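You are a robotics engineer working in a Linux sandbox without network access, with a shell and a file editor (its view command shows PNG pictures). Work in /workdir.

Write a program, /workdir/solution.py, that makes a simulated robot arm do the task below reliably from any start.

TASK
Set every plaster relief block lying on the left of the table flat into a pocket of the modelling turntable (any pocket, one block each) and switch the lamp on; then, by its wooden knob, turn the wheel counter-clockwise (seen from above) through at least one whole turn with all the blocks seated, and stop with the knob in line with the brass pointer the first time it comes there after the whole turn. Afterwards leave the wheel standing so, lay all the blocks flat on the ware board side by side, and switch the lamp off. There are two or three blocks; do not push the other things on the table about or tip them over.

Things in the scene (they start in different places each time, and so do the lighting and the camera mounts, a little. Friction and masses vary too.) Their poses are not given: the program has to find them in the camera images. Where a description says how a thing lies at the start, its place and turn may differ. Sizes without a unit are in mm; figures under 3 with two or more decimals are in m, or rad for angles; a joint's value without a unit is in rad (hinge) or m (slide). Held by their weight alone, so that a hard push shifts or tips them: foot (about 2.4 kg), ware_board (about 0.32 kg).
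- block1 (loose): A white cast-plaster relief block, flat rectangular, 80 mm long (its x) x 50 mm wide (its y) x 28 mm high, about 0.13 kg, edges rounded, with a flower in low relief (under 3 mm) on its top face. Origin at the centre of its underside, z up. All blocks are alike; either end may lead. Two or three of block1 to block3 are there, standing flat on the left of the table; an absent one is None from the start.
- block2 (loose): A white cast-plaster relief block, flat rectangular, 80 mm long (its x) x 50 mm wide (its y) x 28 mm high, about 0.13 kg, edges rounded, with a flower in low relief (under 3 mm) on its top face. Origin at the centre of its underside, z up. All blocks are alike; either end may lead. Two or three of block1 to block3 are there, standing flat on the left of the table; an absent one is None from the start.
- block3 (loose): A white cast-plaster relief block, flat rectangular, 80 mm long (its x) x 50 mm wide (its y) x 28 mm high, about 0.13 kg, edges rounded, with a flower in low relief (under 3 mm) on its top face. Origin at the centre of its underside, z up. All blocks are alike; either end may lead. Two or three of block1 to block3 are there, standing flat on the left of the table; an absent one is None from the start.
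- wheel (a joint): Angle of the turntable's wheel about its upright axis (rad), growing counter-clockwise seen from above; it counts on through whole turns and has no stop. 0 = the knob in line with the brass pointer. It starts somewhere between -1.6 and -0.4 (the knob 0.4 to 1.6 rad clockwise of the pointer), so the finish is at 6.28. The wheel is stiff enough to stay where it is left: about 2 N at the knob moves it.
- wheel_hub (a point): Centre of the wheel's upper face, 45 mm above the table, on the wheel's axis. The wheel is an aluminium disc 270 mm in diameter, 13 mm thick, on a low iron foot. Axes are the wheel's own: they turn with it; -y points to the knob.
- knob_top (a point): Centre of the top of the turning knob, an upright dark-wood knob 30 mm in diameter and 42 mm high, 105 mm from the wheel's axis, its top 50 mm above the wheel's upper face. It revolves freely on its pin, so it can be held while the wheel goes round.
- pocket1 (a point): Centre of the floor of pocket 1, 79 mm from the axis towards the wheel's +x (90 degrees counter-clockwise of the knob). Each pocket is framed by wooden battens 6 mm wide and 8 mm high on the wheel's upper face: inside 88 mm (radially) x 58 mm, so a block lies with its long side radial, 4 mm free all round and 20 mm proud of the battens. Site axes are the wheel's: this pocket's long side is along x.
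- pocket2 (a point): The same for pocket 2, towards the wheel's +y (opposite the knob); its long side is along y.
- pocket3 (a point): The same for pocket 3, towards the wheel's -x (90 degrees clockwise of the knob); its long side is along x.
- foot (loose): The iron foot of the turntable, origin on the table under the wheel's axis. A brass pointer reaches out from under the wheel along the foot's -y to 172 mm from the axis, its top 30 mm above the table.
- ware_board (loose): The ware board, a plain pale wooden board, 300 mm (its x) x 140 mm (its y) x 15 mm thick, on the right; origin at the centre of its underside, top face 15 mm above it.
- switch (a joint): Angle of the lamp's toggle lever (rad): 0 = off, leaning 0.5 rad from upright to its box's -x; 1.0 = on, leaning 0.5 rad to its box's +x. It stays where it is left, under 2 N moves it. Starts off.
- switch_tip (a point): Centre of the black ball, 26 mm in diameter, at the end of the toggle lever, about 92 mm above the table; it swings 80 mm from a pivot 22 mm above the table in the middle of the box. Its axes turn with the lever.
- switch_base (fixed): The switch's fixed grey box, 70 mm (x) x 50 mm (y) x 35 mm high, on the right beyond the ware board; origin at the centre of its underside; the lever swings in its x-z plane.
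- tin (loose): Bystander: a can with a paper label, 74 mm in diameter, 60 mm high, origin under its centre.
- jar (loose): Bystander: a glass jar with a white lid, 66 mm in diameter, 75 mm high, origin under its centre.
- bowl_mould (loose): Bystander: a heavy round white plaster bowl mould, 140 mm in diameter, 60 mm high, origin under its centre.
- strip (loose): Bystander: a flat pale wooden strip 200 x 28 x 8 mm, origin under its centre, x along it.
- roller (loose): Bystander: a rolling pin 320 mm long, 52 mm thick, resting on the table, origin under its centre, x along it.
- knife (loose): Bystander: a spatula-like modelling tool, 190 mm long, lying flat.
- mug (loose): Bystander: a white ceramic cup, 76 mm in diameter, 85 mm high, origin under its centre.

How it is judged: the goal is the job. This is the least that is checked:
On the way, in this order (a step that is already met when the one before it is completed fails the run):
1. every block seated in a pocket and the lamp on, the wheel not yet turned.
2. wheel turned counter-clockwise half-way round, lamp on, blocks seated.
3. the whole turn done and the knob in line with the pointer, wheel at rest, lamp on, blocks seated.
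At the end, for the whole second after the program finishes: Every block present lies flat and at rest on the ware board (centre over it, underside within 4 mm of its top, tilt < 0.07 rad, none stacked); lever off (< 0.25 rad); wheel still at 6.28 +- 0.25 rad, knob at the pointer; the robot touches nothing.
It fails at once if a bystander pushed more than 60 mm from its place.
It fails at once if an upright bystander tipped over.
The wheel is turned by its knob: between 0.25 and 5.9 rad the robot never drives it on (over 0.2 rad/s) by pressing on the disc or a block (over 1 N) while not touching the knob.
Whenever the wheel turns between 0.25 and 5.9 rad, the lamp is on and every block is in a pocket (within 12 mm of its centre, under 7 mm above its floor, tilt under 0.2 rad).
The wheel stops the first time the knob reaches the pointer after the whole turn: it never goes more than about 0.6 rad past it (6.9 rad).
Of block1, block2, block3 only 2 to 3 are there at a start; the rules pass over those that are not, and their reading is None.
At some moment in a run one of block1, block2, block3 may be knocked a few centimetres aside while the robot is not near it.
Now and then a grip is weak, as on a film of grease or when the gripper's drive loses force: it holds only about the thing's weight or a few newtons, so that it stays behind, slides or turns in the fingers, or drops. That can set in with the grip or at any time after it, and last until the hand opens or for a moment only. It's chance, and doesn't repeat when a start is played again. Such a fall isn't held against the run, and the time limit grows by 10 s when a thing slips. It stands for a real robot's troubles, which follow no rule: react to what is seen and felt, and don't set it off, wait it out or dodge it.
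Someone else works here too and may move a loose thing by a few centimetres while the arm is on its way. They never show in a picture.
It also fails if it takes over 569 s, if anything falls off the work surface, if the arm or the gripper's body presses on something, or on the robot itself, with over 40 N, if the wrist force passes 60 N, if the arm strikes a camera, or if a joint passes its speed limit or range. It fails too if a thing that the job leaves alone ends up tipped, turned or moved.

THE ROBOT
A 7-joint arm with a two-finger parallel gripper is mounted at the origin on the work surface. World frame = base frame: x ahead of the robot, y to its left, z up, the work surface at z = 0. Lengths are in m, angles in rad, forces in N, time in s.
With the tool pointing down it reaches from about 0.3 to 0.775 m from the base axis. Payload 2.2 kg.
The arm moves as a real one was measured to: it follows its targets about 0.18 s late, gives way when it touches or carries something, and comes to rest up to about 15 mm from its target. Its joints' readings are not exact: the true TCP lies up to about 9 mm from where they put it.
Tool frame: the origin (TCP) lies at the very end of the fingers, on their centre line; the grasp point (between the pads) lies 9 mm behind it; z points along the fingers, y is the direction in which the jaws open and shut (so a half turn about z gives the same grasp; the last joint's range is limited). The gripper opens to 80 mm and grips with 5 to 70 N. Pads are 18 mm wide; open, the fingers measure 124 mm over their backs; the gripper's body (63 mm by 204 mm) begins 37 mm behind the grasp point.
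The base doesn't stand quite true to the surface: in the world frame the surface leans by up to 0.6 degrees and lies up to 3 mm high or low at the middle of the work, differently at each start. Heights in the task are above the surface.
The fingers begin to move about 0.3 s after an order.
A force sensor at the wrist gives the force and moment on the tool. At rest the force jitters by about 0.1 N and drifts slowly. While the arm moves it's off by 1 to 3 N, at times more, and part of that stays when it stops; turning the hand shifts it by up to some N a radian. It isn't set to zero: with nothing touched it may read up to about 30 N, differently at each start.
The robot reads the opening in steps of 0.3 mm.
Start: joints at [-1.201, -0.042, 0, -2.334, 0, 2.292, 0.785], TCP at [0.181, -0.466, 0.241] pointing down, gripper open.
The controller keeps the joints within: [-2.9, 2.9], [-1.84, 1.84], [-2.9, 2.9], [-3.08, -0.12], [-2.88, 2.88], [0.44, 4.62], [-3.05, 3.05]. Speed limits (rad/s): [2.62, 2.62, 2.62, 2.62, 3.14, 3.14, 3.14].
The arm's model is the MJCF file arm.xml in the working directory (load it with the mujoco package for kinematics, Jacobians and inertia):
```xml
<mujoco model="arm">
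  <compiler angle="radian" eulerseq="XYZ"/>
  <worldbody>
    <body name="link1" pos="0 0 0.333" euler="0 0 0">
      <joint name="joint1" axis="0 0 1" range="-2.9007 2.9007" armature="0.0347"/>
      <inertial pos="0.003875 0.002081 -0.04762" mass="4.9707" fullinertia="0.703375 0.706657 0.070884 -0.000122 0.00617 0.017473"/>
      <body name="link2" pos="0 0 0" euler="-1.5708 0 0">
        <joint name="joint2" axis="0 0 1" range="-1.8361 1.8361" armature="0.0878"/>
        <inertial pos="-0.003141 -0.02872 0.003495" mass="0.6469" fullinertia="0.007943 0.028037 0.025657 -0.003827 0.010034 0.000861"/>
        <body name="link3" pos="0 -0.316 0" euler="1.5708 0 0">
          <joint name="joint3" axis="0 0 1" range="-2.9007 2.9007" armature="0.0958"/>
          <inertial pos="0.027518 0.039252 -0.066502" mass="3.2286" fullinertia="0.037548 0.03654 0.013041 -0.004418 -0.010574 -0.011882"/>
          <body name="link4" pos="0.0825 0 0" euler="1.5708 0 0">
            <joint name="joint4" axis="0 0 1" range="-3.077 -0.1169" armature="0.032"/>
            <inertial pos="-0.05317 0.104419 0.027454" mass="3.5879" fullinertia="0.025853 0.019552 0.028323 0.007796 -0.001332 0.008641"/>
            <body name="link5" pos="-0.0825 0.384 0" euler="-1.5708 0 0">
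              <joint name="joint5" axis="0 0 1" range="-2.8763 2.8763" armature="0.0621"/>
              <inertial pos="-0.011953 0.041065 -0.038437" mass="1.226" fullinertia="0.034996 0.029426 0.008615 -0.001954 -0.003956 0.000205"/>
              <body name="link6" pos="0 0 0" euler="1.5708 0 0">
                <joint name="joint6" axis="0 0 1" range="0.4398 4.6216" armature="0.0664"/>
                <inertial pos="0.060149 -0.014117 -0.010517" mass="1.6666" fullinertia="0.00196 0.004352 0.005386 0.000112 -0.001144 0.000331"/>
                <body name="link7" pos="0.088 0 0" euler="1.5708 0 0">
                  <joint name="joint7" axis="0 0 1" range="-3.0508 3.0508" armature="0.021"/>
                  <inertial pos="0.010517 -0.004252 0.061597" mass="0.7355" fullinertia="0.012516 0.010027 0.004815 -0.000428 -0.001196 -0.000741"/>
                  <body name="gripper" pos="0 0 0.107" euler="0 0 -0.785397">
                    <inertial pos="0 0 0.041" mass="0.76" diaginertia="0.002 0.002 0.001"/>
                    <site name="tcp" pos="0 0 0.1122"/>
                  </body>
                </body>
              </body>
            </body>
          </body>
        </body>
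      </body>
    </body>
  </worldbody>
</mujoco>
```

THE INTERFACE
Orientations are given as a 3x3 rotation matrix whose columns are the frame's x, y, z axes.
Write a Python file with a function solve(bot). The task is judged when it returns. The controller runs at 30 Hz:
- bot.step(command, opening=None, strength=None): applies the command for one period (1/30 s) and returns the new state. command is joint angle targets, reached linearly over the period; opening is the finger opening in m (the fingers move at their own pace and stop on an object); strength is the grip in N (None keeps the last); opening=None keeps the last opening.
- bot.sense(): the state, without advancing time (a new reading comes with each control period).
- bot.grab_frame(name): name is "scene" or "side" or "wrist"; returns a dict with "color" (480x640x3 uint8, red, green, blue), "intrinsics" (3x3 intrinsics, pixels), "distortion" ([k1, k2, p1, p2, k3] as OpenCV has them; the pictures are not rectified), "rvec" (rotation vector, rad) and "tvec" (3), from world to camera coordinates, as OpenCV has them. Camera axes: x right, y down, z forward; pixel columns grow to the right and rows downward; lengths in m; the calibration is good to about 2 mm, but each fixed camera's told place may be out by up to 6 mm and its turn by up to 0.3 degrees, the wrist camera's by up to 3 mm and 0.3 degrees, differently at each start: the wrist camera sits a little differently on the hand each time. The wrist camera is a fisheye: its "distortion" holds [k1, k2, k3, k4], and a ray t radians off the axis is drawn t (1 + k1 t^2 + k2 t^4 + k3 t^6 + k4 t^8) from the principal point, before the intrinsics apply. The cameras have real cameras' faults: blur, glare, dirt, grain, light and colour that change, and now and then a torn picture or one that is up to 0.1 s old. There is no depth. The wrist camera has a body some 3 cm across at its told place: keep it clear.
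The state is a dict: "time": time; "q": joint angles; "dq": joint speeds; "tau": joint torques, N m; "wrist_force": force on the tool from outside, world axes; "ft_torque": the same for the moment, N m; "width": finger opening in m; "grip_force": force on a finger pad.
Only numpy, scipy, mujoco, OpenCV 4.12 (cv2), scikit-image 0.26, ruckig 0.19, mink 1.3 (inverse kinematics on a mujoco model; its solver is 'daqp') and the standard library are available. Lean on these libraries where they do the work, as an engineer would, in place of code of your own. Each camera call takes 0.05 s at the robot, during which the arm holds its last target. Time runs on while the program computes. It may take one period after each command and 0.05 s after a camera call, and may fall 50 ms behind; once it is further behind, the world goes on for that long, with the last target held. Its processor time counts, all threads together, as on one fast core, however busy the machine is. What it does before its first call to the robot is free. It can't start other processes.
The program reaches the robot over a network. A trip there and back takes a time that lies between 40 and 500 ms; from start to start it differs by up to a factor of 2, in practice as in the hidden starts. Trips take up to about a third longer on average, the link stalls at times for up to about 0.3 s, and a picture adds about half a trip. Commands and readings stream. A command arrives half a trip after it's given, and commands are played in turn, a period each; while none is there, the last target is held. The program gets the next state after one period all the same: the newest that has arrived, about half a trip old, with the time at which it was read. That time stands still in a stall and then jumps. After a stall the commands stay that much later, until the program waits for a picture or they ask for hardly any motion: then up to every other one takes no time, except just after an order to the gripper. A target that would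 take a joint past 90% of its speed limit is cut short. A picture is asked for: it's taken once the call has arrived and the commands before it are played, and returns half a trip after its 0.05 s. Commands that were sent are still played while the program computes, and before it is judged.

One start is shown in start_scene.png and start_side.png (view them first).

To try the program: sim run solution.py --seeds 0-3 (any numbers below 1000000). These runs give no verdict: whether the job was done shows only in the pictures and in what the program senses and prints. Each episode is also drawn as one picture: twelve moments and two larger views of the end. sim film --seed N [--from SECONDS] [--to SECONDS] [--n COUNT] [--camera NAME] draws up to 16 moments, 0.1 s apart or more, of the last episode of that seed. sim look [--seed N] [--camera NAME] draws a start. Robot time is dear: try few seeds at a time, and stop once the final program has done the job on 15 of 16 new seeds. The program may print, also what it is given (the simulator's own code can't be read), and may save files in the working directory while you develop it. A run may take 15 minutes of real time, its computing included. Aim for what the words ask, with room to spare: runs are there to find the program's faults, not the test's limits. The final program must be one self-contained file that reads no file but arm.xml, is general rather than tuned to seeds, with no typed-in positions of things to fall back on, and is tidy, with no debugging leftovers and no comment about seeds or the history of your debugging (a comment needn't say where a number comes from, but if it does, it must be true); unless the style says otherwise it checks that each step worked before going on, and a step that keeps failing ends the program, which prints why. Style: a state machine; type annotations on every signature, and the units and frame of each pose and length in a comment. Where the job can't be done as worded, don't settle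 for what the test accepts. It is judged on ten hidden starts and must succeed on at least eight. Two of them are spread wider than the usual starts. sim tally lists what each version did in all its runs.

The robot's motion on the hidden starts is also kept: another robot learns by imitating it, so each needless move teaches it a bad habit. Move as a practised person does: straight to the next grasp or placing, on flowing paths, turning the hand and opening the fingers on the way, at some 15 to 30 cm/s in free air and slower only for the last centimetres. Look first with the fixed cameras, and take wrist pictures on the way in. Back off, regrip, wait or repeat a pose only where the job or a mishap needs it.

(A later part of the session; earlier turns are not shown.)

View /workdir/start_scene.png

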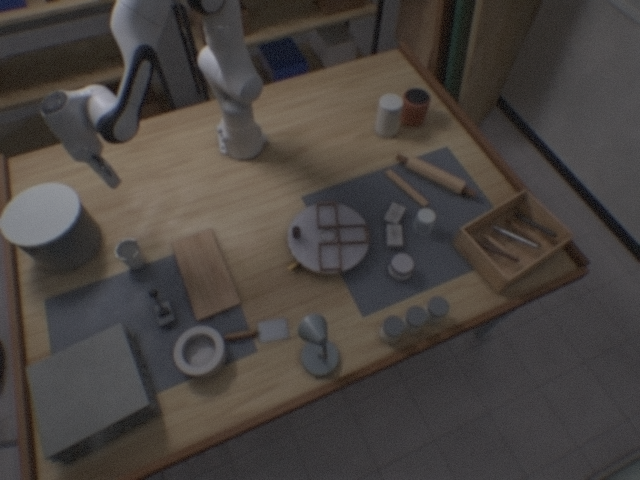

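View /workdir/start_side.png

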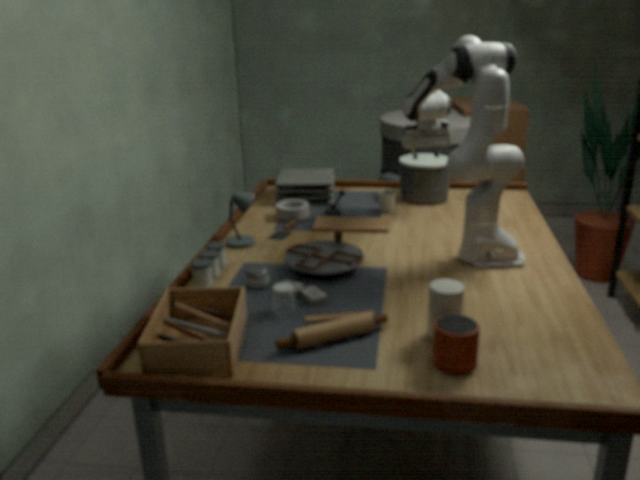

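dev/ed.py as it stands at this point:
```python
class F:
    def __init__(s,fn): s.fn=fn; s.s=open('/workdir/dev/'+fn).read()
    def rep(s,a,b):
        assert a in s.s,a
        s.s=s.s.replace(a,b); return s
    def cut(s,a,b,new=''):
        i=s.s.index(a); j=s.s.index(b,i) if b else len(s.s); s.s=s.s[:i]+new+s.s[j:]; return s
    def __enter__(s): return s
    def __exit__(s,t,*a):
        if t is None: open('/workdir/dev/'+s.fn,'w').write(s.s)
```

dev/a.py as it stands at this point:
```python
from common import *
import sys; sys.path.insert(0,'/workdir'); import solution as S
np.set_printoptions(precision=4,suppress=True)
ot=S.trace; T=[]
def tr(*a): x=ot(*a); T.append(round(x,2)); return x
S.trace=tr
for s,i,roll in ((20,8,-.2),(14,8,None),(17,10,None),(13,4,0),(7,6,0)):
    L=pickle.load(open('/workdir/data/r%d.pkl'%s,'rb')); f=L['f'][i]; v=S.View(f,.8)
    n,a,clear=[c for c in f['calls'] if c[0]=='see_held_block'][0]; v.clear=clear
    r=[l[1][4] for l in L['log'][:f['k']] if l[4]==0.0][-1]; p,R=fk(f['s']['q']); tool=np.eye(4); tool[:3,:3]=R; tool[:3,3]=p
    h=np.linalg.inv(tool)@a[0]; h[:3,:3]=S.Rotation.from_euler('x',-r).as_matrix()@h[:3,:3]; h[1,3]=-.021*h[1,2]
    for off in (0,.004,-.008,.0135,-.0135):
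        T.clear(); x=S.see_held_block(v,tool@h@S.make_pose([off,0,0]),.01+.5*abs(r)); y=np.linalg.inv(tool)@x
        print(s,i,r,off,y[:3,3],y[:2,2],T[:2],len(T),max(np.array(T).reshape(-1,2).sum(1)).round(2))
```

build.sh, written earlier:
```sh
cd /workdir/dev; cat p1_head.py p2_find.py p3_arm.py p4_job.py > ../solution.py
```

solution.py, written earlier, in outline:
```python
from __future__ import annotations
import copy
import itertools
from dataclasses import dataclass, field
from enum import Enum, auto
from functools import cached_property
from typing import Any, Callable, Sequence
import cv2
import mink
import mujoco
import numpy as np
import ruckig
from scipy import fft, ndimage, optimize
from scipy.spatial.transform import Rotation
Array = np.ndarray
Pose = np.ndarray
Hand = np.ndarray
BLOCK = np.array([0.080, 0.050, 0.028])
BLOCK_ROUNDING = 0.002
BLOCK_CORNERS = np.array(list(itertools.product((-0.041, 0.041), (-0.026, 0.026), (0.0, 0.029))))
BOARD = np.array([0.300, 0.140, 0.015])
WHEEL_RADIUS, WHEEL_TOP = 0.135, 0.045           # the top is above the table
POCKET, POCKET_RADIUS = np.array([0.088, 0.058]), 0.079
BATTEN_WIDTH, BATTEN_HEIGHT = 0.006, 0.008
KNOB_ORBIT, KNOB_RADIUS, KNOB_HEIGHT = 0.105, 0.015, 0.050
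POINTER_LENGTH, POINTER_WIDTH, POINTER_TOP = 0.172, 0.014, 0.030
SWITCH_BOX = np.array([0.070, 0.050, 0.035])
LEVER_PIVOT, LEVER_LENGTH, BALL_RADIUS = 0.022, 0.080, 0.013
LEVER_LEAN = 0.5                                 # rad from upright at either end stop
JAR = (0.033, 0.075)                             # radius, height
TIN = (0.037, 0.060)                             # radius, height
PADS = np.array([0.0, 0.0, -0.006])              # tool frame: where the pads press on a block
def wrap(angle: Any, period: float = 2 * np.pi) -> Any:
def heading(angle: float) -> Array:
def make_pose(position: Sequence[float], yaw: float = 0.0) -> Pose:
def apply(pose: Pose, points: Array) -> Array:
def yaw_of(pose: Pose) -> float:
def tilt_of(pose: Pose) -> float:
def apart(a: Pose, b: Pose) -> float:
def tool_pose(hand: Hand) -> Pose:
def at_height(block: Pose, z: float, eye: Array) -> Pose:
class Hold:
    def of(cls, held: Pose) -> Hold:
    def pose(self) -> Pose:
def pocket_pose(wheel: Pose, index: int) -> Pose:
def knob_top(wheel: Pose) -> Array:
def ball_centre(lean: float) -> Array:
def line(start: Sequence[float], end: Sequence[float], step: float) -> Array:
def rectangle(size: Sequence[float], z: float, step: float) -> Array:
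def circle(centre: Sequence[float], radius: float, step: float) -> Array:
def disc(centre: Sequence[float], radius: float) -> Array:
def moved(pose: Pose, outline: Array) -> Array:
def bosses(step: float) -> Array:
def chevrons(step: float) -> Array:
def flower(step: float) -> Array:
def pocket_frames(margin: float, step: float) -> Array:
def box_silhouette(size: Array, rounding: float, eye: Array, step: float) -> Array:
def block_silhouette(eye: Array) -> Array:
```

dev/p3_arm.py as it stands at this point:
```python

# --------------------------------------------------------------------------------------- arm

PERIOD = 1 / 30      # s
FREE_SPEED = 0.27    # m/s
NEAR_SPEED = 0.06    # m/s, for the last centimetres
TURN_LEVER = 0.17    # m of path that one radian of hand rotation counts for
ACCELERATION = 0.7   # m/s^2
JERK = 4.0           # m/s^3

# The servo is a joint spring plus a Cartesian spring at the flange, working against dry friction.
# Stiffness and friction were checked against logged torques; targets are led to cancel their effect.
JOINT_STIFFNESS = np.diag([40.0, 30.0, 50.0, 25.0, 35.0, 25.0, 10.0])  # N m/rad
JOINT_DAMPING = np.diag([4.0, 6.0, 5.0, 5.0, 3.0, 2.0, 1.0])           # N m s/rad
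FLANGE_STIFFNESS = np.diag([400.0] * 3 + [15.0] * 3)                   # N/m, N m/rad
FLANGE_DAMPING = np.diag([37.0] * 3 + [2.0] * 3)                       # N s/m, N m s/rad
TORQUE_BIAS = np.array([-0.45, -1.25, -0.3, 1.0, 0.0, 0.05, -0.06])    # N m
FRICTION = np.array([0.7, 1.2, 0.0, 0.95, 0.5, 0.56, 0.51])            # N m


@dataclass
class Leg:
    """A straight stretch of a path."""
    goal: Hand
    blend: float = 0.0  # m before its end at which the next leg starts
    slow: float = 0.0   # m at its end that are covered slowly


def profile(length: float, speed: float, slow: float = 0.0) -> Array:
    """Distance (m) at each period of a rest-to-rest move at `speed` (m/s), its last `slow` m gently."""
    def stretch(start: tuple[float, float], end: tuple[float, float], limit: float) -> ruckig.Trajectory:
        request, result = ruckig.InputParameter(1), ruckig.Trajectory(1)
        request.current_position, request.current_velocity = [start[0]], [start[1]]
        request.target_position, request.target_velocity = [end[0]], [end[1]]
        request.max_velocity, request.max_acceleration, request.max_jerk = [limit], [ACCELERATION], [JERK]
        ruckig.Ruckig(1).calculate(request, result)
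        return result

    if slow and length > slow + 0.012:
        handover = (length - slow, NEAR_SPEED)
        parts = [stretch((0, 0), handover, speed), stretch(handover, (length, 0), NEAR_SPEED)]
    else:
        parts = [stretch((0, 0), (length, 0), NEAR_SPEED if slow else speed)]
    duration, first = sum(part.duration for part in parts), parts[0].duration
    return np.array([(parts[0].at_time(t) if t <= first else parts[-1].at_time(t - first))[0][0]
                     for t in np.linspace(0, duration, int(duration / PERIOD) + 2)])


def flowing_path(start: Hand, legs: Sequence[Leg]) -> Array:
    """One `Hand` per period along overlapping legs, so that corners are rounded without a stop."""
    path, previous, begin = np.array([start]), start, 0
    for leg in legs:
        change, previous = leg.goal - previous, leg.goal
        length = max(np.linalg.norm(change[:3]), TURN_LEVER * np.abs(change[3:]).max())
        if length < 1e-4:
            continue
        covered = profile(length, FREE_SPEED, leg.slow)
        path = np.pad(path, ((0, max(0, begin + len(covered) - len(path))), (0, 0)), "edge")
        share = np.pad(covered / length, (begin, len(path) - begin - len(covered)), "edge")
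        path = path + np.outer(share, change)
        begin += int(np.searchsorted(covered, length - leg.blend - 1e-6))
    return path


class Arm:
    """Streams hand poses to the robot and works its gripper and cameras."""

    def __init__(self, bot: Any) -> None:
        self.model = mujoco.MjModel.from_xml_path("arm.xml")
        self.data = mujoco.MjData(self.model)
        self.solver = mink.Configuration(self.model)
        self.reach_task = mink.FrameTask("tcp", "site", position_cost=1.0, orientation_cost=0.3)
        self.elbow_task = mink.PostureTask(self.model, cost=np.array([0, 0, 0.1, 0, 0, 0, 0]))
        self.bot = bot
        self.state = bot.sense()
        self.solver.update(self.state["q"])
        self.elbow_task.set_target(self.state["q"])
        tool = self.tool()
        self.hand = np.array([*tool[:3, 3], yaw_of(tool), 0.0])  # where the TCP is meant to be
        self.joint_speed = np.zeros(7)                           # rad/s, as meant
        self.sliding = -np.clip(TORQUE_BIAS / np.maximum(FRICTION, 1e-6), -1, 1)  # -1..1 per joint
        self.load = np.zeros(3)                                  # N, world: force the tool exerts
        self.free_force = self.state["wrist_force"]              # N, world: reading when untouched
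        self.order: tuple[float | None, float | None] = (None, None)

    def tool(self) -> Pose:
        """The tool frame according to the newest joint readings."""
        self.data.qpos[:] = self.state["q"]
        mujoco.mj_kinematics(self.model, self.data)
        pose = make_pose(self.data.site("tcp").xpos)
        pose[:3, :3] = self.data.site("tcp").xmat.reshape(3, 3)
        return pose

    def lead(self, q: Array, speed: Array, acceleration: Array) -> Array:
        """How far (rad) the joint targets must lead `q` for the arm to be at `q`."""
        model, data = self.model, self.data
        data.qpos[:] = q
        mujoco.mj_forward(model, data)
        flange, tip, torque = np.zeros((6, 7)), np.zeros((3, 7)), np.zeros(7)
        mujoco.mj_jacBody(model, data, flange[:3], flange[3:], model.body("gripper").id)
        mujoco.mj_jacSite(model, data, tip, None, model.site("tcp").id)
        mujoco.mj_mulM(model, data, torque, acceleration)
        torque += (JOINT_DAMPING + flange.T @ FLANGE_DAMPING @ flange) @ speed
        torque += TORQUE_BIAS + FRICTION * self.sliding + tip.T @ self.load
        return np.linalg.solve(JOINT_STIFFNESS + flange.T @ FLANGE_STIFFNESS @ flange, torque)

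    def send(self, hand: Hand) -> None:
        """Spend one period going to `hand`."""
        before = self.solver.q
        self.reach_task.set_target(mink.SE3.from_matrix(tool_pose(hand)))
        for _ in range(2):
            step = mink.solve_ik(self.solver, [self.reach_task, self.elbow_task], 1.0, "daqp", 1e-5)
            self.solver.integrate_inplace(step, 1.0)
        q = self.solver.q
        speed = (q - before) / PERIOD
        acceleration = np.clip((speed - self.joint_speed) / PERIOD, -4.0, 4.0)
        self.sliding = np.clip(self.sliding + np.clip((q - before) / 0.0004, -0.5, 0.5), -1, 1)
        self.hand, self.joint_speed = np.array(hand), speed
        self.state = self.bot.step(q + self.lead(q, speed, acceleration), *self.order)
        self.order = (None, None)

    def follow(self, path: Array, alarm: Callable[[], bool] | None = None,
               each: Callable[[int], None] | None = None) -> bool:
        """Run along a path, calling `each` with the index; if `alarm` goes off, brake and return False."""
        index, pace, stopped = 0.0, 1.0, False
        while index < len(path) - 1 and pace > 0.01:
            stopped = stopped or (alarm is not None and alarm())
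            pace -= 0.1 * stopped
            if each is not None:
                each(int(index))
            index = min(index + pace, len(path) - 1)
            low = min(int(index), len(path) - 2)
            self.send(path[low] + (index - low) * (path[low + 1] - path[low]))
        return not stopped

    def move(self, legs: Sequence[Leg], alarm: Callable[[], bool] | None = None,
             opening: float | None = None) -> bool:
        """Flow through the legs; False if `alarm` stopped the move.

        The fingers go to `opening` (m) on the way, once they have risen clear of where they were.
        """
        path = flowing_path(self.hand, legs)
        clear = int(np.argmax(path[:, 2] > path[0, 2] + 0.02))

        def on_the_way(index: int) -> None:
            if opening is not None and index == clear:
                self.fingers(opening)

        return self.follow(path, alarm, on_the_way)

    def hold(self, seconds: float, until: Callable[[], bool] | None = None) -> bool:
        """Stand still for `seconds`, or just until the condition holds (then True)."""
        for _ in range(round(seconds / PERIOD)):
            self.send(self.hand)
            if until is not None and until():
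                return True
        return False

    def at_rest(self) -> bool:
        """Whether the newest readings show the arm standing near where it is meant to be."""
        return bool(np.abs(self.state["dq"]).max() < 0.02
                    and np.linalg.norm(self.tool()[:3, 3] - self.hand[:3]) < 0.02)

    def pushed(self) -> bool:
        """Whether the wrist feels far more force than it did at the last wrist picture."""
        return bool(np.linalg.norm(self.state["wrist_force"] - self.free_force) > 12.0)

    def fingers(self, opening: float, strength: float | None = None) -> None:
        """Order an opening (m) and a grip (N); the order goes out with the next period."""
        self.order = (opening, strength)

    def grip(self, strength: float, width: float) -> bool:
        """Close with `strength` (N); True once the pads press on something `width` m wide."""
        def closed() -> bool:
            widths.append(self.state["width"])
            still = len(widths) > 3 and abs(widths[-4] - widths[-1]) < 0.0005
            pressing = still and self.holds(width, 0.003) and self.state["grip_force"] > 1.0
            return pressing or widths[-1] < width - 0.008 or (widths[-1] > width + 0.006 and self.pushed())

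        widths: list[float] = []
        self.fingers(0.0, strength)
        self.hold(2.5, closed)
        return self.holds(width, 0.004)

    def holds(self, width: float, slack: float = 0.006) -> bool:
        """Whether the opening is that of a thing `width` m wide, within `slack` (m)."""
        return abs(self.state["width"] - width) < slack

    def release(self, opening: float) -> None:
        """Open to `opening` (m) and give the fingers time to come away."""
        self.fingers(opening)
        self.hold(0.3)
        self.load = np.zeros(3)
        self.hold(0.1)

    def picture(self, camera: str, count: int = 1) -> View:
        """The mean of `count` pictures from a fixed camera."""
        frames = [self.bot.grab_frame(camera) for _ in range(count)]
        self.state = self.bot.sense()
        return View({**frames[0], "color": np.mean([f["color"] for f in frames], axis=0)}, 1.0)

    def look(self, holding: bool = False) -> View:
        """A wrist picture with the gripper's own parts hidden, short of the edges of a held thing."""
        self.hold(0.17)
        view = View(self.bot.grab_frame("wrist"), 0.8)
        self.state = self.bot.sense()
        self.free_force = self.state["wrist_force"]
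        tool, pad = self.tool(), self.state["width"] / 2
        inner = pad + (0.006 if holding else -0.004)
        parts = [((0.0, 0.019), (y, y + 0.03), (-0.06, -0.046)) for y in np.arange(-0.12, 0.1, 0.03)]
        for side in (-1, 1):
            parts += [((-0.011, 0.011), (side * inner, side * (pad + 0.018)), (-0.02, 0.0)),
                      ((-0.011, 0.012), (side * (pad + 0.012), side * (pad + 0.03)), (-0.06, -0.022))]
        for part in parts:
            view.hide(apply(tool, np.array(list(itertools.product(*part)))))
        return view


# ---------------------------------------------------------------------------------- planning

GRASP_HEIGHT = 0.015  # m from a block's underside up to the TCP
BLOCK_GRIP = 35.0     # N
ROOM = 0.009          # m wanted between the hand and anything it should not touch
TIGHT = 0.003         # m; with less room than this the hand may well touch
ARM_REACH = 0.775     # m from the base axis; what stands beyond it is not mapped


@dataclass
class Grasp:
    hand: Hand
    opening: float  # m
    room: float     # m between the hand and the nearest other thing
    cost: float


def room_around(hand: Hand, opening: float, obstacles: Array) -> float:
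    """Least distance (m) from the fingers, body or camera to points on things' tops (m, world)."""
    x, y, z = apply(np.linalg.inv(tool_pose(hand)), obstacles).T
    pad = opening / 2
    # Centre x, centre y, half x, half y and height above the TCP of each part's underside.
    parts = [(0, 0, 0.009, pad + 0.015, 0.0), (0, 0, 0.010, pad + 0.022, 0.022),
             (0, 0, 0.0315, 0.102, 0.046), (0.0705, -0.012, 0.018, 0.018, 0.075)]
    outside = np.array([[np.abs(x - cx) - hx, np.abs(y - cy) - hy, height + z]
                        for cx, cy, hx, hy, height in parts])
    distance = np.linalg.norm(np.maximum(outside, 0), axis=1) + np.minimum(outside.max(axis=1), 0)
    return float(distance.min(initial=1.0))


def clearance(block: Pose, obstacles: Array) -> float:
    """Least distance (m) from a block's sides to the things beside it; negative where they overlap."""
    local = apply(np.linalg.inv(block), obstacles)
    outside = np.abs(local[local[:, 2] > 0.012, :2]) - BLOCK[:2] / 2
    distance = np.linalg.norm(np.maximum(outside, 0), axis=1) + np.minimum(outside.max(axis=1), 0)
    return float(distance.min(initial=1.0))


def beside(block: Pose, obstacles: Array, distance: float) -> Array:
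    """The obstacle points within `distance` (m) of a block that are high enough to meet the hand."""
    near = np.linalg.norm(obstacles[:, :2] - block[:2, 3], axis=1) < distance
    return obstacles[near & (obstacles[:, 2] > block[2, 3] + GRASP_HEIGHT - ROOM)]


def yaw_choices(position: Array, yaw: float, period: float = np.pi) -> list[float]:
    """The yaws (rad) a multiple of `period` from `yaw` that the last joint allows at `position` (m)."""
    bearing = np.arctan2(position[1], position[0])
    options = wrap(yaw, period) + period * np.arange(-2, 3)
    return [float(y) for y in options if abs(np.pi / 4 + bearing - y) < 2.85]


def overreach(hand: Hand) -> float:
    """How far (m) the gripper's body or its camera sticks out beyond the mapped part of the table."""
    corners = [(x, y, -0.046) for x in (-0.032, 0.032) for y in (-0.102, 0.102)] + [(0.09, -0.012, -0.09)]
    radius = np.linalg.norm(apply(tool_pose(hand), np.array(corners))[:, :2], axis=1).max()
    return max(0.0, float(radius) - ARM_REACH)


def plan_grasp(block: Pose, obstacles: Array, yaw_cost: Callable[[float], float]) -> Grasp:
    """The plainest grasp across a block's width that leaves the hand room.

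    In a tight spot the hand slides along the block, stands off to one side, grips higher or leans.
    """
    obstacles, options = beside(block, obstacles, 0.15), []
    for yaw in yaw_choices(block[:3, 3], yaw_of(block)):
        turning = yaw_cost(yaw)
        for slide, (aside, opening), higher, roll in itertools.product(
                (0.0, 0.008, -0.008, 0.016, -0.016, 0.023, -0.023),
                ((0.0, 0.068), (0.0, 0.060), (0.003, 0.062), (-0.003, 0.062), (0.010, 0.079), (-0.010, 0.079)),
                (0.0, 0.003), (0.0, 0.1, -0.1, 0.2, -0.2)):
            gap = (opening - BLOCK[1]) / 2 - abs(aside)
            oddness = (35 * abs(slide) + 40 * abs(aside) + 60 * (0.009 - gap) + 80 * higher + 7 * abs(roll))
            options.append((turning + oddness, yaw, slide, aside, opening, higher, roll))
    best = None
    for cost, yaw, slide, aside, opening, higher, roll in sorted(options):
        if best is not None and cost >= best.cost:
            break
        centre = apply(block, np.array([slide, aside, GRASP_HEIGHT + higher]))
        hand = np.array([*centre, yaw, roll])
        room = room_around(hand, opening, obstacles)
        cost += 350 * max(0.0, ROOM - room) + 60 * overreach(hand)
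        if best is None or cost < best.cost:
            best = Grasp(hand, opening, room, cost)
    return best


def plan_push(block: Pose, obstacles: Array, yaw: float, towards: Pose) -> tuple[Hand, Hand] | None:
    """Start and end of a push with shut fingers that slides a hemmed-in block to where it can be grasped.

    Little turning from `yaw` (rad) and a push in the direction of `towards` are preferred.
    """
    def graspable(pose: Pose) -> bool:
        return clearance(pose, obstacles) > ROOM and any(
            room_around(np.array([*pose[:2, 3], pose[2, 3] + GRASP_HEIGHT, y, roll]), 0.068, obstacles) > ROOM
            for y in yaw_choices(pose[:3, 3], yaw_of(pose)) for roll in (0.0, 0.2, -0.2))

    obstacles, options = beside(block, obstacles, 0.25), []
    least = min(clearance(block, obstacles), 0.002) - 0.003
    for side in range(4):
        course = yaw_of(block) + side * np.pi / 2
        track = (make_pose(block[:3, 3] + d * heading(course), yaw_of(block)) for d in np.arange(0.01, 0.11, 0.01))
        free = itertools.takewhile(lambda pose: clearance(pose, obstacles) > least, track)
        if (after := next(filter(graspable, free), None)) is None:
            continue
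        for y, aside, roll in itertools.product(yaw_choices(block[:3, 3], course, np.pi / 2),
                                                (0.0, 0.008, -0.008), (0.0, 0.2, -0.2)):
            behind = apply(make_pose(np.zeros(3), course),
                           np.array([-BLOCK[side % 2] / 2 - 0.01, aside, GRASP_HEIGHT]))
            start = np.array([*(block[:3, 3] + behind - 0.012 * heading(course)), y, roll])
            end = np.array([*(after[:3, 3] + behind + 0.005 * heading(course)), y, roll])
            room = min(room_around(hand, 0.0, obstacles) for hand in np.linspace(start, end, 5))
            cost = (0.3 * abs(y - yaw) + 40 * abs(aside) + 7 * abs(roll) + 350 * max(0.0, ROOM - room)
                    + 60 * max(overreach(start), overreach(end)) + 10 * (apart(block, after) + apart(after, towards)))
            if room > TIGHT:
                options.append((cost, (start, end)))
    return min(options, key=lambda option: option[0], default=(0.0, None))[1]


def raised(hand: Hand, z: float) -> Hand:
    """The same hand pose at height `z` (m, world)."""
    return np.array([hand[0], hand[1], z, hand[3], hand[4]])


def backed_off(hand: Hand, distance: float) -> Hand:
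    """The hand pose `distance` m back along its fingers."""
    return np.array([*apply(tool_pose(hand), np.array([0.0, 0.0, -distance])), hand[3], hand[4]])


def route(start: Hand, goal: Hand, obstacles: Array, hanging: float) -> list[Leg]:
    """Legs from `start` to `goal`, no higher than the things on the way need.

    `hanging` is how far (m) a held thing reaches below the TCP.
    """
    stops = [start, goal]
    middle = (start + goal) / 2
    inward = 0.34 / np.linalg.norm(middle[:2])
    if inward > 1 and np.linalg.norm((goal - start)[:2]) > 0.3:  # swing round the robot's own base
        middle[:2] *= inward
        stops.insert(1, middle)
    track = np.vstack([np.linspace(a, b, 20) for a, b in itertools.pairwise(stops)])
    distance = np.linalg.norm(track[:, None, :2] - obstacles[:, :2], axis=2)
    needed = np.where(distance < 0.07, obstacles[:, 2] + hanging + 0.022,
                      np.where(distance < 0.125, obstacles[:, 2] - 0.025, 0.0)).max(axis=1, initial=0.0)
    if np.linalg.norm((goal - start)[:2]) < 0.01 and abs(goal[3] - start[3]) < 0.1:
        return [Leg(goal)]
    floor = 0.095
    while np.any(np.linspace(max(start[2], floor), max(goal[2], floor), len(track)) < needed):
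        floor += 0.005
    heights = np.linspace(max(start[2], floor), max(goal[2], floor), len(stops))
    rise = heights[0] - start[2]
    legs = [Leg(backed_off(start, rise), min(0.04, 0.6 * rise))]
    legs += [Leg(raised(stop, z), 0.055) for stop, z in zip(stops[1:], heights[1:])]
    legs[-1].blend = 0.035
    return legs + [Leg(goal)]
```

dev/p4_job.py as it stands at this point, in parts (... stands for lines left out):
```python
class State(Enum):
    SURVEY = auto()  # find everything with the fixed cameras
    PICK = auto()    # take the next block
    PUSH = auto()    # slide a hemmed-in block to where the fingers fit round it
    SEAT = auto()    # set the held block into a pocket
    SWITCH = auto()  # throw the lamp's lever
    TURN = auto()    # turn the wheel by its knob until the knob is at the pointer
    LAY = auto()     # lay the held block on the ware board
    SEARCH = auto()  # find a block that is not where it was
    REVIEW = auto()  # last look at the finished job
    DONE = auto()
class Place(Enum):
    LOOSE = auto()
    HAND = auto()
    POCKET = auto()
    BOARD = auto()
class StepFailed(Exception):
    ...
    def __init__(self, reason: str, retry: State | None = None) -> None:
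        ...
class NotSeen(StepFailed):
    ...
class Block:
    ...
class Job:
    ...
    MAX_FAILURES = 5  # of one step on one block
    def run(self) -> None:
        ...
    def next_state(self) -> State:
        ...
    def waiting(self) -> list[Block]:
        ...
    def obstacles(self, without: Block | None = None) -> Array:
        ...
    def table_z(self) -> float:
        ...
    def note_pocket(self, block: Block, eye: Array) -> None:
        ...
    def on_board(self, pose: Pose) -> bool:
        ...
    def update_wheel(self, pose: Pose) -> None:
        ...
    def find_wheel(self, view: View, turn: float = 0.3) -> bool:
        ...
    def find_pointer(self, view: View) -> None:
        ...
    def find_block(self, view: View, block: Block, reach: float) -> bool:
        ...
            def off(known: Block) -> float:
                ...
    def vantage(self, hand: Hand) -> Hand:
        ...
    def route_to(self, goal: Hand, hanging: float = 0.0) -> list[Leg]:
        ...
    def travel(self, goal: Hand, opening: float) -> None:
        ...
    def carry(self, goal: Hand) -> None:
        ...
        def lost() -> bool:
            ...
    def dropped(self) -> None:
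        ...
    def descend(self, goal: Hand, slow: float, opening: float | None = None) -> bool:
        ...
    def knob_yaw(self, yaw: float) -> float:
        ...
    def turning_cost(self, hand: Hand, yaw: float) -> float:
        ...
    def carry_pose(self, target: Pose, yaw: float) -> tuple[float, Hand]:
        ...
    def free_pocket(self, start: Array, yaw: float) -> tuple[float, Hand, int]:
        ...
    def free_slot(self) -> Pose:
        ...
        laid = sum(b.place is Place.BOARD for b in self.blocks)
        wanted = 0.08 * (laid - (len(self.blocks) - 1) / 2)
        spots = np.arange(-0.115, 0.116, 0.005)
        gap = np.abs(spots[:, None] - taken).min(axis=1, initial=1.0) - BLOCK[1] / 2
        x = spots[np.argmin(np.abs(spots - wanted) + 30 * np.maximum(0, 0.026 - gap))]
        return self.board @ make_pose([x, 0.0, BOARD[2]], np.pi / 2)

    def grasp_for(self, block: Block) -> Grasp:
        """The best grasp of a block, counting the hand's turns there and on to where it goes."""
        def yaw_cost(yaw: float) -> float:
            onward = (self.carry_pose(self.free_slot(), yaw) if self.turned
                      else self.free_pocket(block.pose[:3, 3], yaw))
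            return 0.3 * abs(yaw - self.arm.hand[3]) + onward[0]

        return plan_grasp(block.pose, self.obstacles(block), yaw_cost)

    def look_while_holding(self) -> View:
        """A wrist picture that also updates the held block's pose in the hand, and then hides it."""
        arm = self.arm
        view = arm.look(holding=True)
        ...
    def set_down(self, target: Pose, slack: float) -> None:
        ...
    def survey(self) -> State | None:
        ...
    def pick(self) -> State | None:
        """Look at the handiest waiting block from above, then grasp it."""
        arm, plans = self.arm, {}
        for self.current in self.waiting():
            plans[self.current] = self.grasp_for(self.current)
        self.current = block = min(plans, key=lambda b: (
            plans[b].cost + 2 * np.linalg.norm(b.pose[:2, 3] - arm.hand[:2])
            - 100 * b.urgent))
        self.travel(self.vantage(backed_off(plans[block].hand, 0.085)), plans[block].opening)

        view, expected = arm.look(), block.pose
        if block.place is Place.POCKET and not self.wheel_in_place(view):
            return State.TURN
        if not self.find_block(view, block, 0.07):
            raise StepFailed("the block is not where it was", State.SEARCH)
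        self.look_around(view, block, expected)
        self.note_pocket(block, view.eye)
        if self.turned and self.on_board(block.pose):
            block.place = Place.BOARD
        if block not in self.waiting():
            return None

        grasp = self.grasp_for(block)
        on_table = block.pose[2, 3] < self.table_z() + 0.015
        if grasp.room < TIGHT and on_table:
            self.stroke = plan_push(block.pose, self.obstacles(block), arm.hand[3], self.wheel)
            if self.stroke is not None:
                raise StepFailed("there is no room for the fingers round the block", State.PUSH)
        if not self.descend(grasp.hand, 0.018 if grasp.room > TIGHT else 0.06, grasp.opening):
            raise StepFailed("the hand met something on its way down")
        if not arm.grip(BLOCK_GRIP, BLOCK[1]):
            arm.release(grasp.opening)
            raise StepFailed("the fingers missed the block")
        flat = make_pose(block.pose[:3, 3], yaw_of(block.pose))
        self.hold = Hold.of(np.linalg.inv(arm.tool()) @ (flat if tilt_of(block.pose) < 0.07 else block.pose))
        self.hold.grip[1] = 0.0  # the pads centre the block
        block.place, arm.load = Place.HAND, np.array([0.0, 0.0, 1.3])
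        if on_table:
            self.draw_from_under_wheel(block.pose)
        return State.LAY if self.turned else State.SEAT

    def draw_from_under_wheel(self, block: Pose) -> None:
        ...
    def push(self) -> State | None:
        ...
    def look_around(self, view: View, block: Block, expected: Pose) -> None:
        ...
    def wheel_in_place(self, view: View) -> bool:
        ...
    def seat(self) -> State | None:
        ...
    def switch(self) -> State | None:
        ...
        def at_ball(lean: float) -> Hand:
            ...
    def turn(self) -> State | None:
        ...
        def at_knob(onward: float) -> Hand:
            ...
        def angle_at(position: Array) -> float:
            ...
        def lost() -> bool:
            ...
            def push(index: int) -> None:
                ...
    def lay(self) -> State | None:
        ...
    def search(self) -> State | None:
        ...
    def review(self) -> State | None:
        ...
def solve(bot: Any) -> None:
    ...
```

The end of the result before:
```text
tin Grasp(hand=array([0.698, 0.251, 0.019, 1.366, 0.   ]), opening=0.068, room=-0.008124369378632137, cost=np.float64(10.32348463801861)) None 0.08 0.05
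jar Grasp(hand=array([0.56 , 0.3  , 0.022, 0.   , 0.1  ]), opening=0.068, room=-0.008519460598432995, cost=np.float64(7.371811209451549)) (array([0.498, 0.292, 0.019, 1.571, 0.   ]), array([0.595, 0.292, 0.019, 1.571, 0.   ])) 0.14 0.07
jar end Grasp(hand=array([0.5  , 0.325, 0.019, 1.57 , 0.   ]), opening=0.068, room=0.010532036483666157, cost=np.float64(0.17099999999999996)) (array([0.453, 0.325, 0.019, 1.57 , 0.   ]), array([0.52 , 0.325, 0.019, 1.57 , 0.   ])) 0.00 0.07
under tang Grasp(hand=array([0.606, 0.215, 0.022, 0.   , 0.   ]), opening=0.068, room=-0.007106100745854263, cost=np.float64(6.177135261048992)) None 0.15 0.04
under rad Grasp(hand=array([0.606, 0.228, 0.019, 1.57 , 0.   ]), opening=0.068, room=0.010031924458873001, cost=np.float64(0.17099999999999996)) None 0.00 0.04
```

```bash
cd /workdir/dev; cat > e4.py <<'EOF'
from ed import F
with F('p3_arm.py') as f:
    f.rep('''    return float(distance.min(initial=1.0))


def clearance''','''    return float(distance.min(initial=1.0) - 0.0002 * np.sum(distance < 0))


def clearance''')
    f.rep('''    """Least distance (m) from the fingers, body or camera to points on things' tops (m, world)."""''','''    """Least distance (m) from the fingers, body or camera to points on things' tops (m, world).

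    It is the more negative the more they overlap.
    """''')
    f.rep('''yaw_cost: Callable[[float], float]) -> Grasp:''','''yaw_cost: Callable[[float], float],
               slides: Sequence[float]) -> Grasp:''')
    f.rep('''    In a tight spot the hand slides along the block, stands off to one side, grips higher or leans.''','''    In a tight spot the hand moves along the block by one of `slides` (m), stands off to one side,
    grips higher or leans.''')
    f.rep('''                (0.0, 0.008, -0.008, 0.016, -0.016, 0.023, -0.023),
''','''                slides,
''')
    f.rep('''TIGHT =''','''SLIDES = (0.0, 0.008, -0.008, 0.016, -0.016, 0.023, -0.023)  # m from a block's middle to the pads
END_SLIDES = (0.023, -0.023, 0.030, -0.030, 0.036, -0.036)   # the same, where nothing else fits
TIGHT =''')
    f.cut('''        return clearance(pose, obstacles) > ROOM and any(''','''    obstacles, options = beside(block, obstacles, 0.25)''','''        hands = (np.array([*apply(pose, np.array([slide, 0.0, GRASP_HEIGHT])), y, roll])
                 for slide in (0.0, 0.016, -0.016) for roll in (0.0, 0.2, -0.2)
                 for y in yaw_choices(pose[:3, 3], yaw_of(pose)))
        return clearance(pose, obstacles) > ROOM and any(room_around(h, 0.068, obstacles) > ROOM for h in hands)

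''')
    f.rep('np.arange(0.01, 0.11, 0.01)','np.arange(0.01, 0.14, 0.01)').rep('beside(block, obstacles, 0.25)','beside(block, obstacles, 0.26)')
    f.rep('(0.0, 0.008, -0.008), (0.0, 0.2, -0.2)):','(0.0, 0.008, -0.008, 0.016, -0.016), (0.0, 0.2, -0.2)):')
    f.rep('BLOCK_GRIP = 35.0 ','BLOCK_GRIP = 45.0 ')
with F('p4_job.py') as f:
    f.rep('def grasp_for(self, block: Block) -> Grasp:','def grasp_for(self, block: Block, slides: Sequence[float] = SLIDES) -> Grasp:')
    f.rep('self.obstacles(block), yaw_cost)','self.obstacles(block), yaw_cost, slides)')
    f.rep('''        if grasp.room < TIGHT and on_table:
            self.stroke = plan_push(block.pose, self.obstacles(block), arm.hand[3], self.wheel)
            if self.stroke is not None:
                raise StepFailed("there is no room for the fingers round the block", State.PUSH)
''','''        if grasp.room < TIGHT:
            self.stroke = plan_push(block.pose, self.obstacles(block), arm.hand[3], self.wheel)
            if on_table and self.stroke is not None:
                raise StepFailed("there is no room for the fingers round the block", State.PUSH)
            grasp = max(grasp, self.grasp_for(block, END_SLIDES), key=lambda g: g.room)
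''')
EOF
python e4.py; sh build.sh; cat > t7.py <<'EOF'
import sys,time; sys.path.insert(0,'/workdir'); import solution as S, numpy as np
np.set_printoptions(precision=3,suppress=True)
J=S.Job(None); J.wheel=S.make_pose([.606,.073,.049],-.77); J.switches=[S.make_pose([.5,-.4,0])]
for name,size,pos,b in [('tin',S.TIN,[.7596,.2446,.004],S.make_pose([.6975,.2509,.004],1.366)),('jar',S.JAR,[.56,.36,.004],S.make_pose([.56,.30,.004],0.0)),('jar end',S.JAR,[.5,.40,.004],S.make_pose([.5,.325,.004],1.57)),('under tang',S.JAR,[.6,.5,.004],S.make_pose([.606,.215,.004],0.0)),('under rad',S.JAR,[.6,.5,.004],S.make_pose([.606,.228,.004],1.57))]:
    J.uprights={size:S.make_pose(pos)}; o=J.obstacles(); t=time.time(); g=S.plan_grasp(b,o,lambda y:0.3*abs(y-1),S.SLIDES); t1=time.time()
    print(name,g,S.plan_grasp(b,o,lambda y:0.3*abs(y-1),S.END_SLIDES),S.plan_push(b,o,1.0,J.wheel),'%.2f %.2f'%(t1-t,time.time()-t1),sep='\n   ')
EOF
python t7.py; cd ..; sim tally | tail -2
```

```text
tin
   Grasp(hand=array([ 0.69 ,  0.229,  0.019,  1.366, -0.1  ]), opening=0.062, room=-0.0074609122201314115, cost=np.float64(10.978630429238947))
   Grasp(hand=array([0.687, 0.216, 0.019, 1.366, 0.   ]), opening=0.062, room=-0.0005595619388946838, cost=np.float64(8.2198229718025))
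   None
   0.08 0.17
jar
   Grasp(hand=array([0.537, 0.3  , 0.022, 0.   , 0.2  ]), opening=0.06, room=-0.009048627400400725, cost=np.float64(9.302019590140253))
   Grasp(hand=array([0.596, 0.29 , 0.022, 0.   , 0.2  ]), opening=0.079, room=-0.003992151915437618, cost=np.float64(8.417253170403168))
   (array([0.498, 0.284, 0.019, 1.571, 0.   ]), array([0.585, 0.284, 0.019, 1.571, 0.   ]))
   0.15 0.23
jar end
   Grasp(hand=array([0.5  , 0.325, 0.019, 1.57 , 0.   ]), opening=0.068, room=0.010532036483666157, cost=np.float64(0.17099999999999996))
   Grasp(hand=array([0.5  , 0.302, 0.019, 1.57 , 0.   ]), opening=0.068, room=0.014999999999999986, cost=np.float64(0.9759999999999999))
   (array([0.453, 0.325, 0.019, 1.57 , 0.   ]), array([0.52 , 0.325, 0.019, 1.57 , 0.   ]))
   0.00 0.13
under tang
   Grasp(hand=array([0.606, 0.215, 0.022, 0.   , 0.   ]), opening=0.068, room=-0.010706100745854263, cost=np.float64(7.437135261048993))
   Grasp(hand=array([0.583, 0.215, 0.022, 0.   , 0.   ]), opening=0.068, room=-0.01039504968005095, cost=np.float64(8.133267388017833))
   (array([0.668, 0.231, 0.019, 1.571, 0.   ]), array([0.521, 0.231, 0.019, 1.571, 0.   ]))
   0.18 0.34
under rad
   Grasp(hand=array([0.606, 0.228, 0.019, 1.57 , 0.   ]), opening=0.068, room=0.010031924458873001, cost=np.float64(0.17099999999999996))
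   Grasp(hand=array([0.606, 0.251, 0.019, 1.57 , 0.   ]), opening=0.068, room=0.019722709796707785, cost=np.float64(0.9759999999999999))
   (array([0.653, 0.228, 0.019, 1.57 , 0.   ]), array([0.516, 0.228, 0.019, 1.57 , 0.   ]))
   0.00 0.21
version 5, dev/rec.py: 14 runs, on seeds 5,7,9,13-14,17,20,26,100-103; peak wrist force 53 N, highest fall 32 mm, largest shift of a thing to be left alone 18 mm
The program as it stands hasn't run.
```

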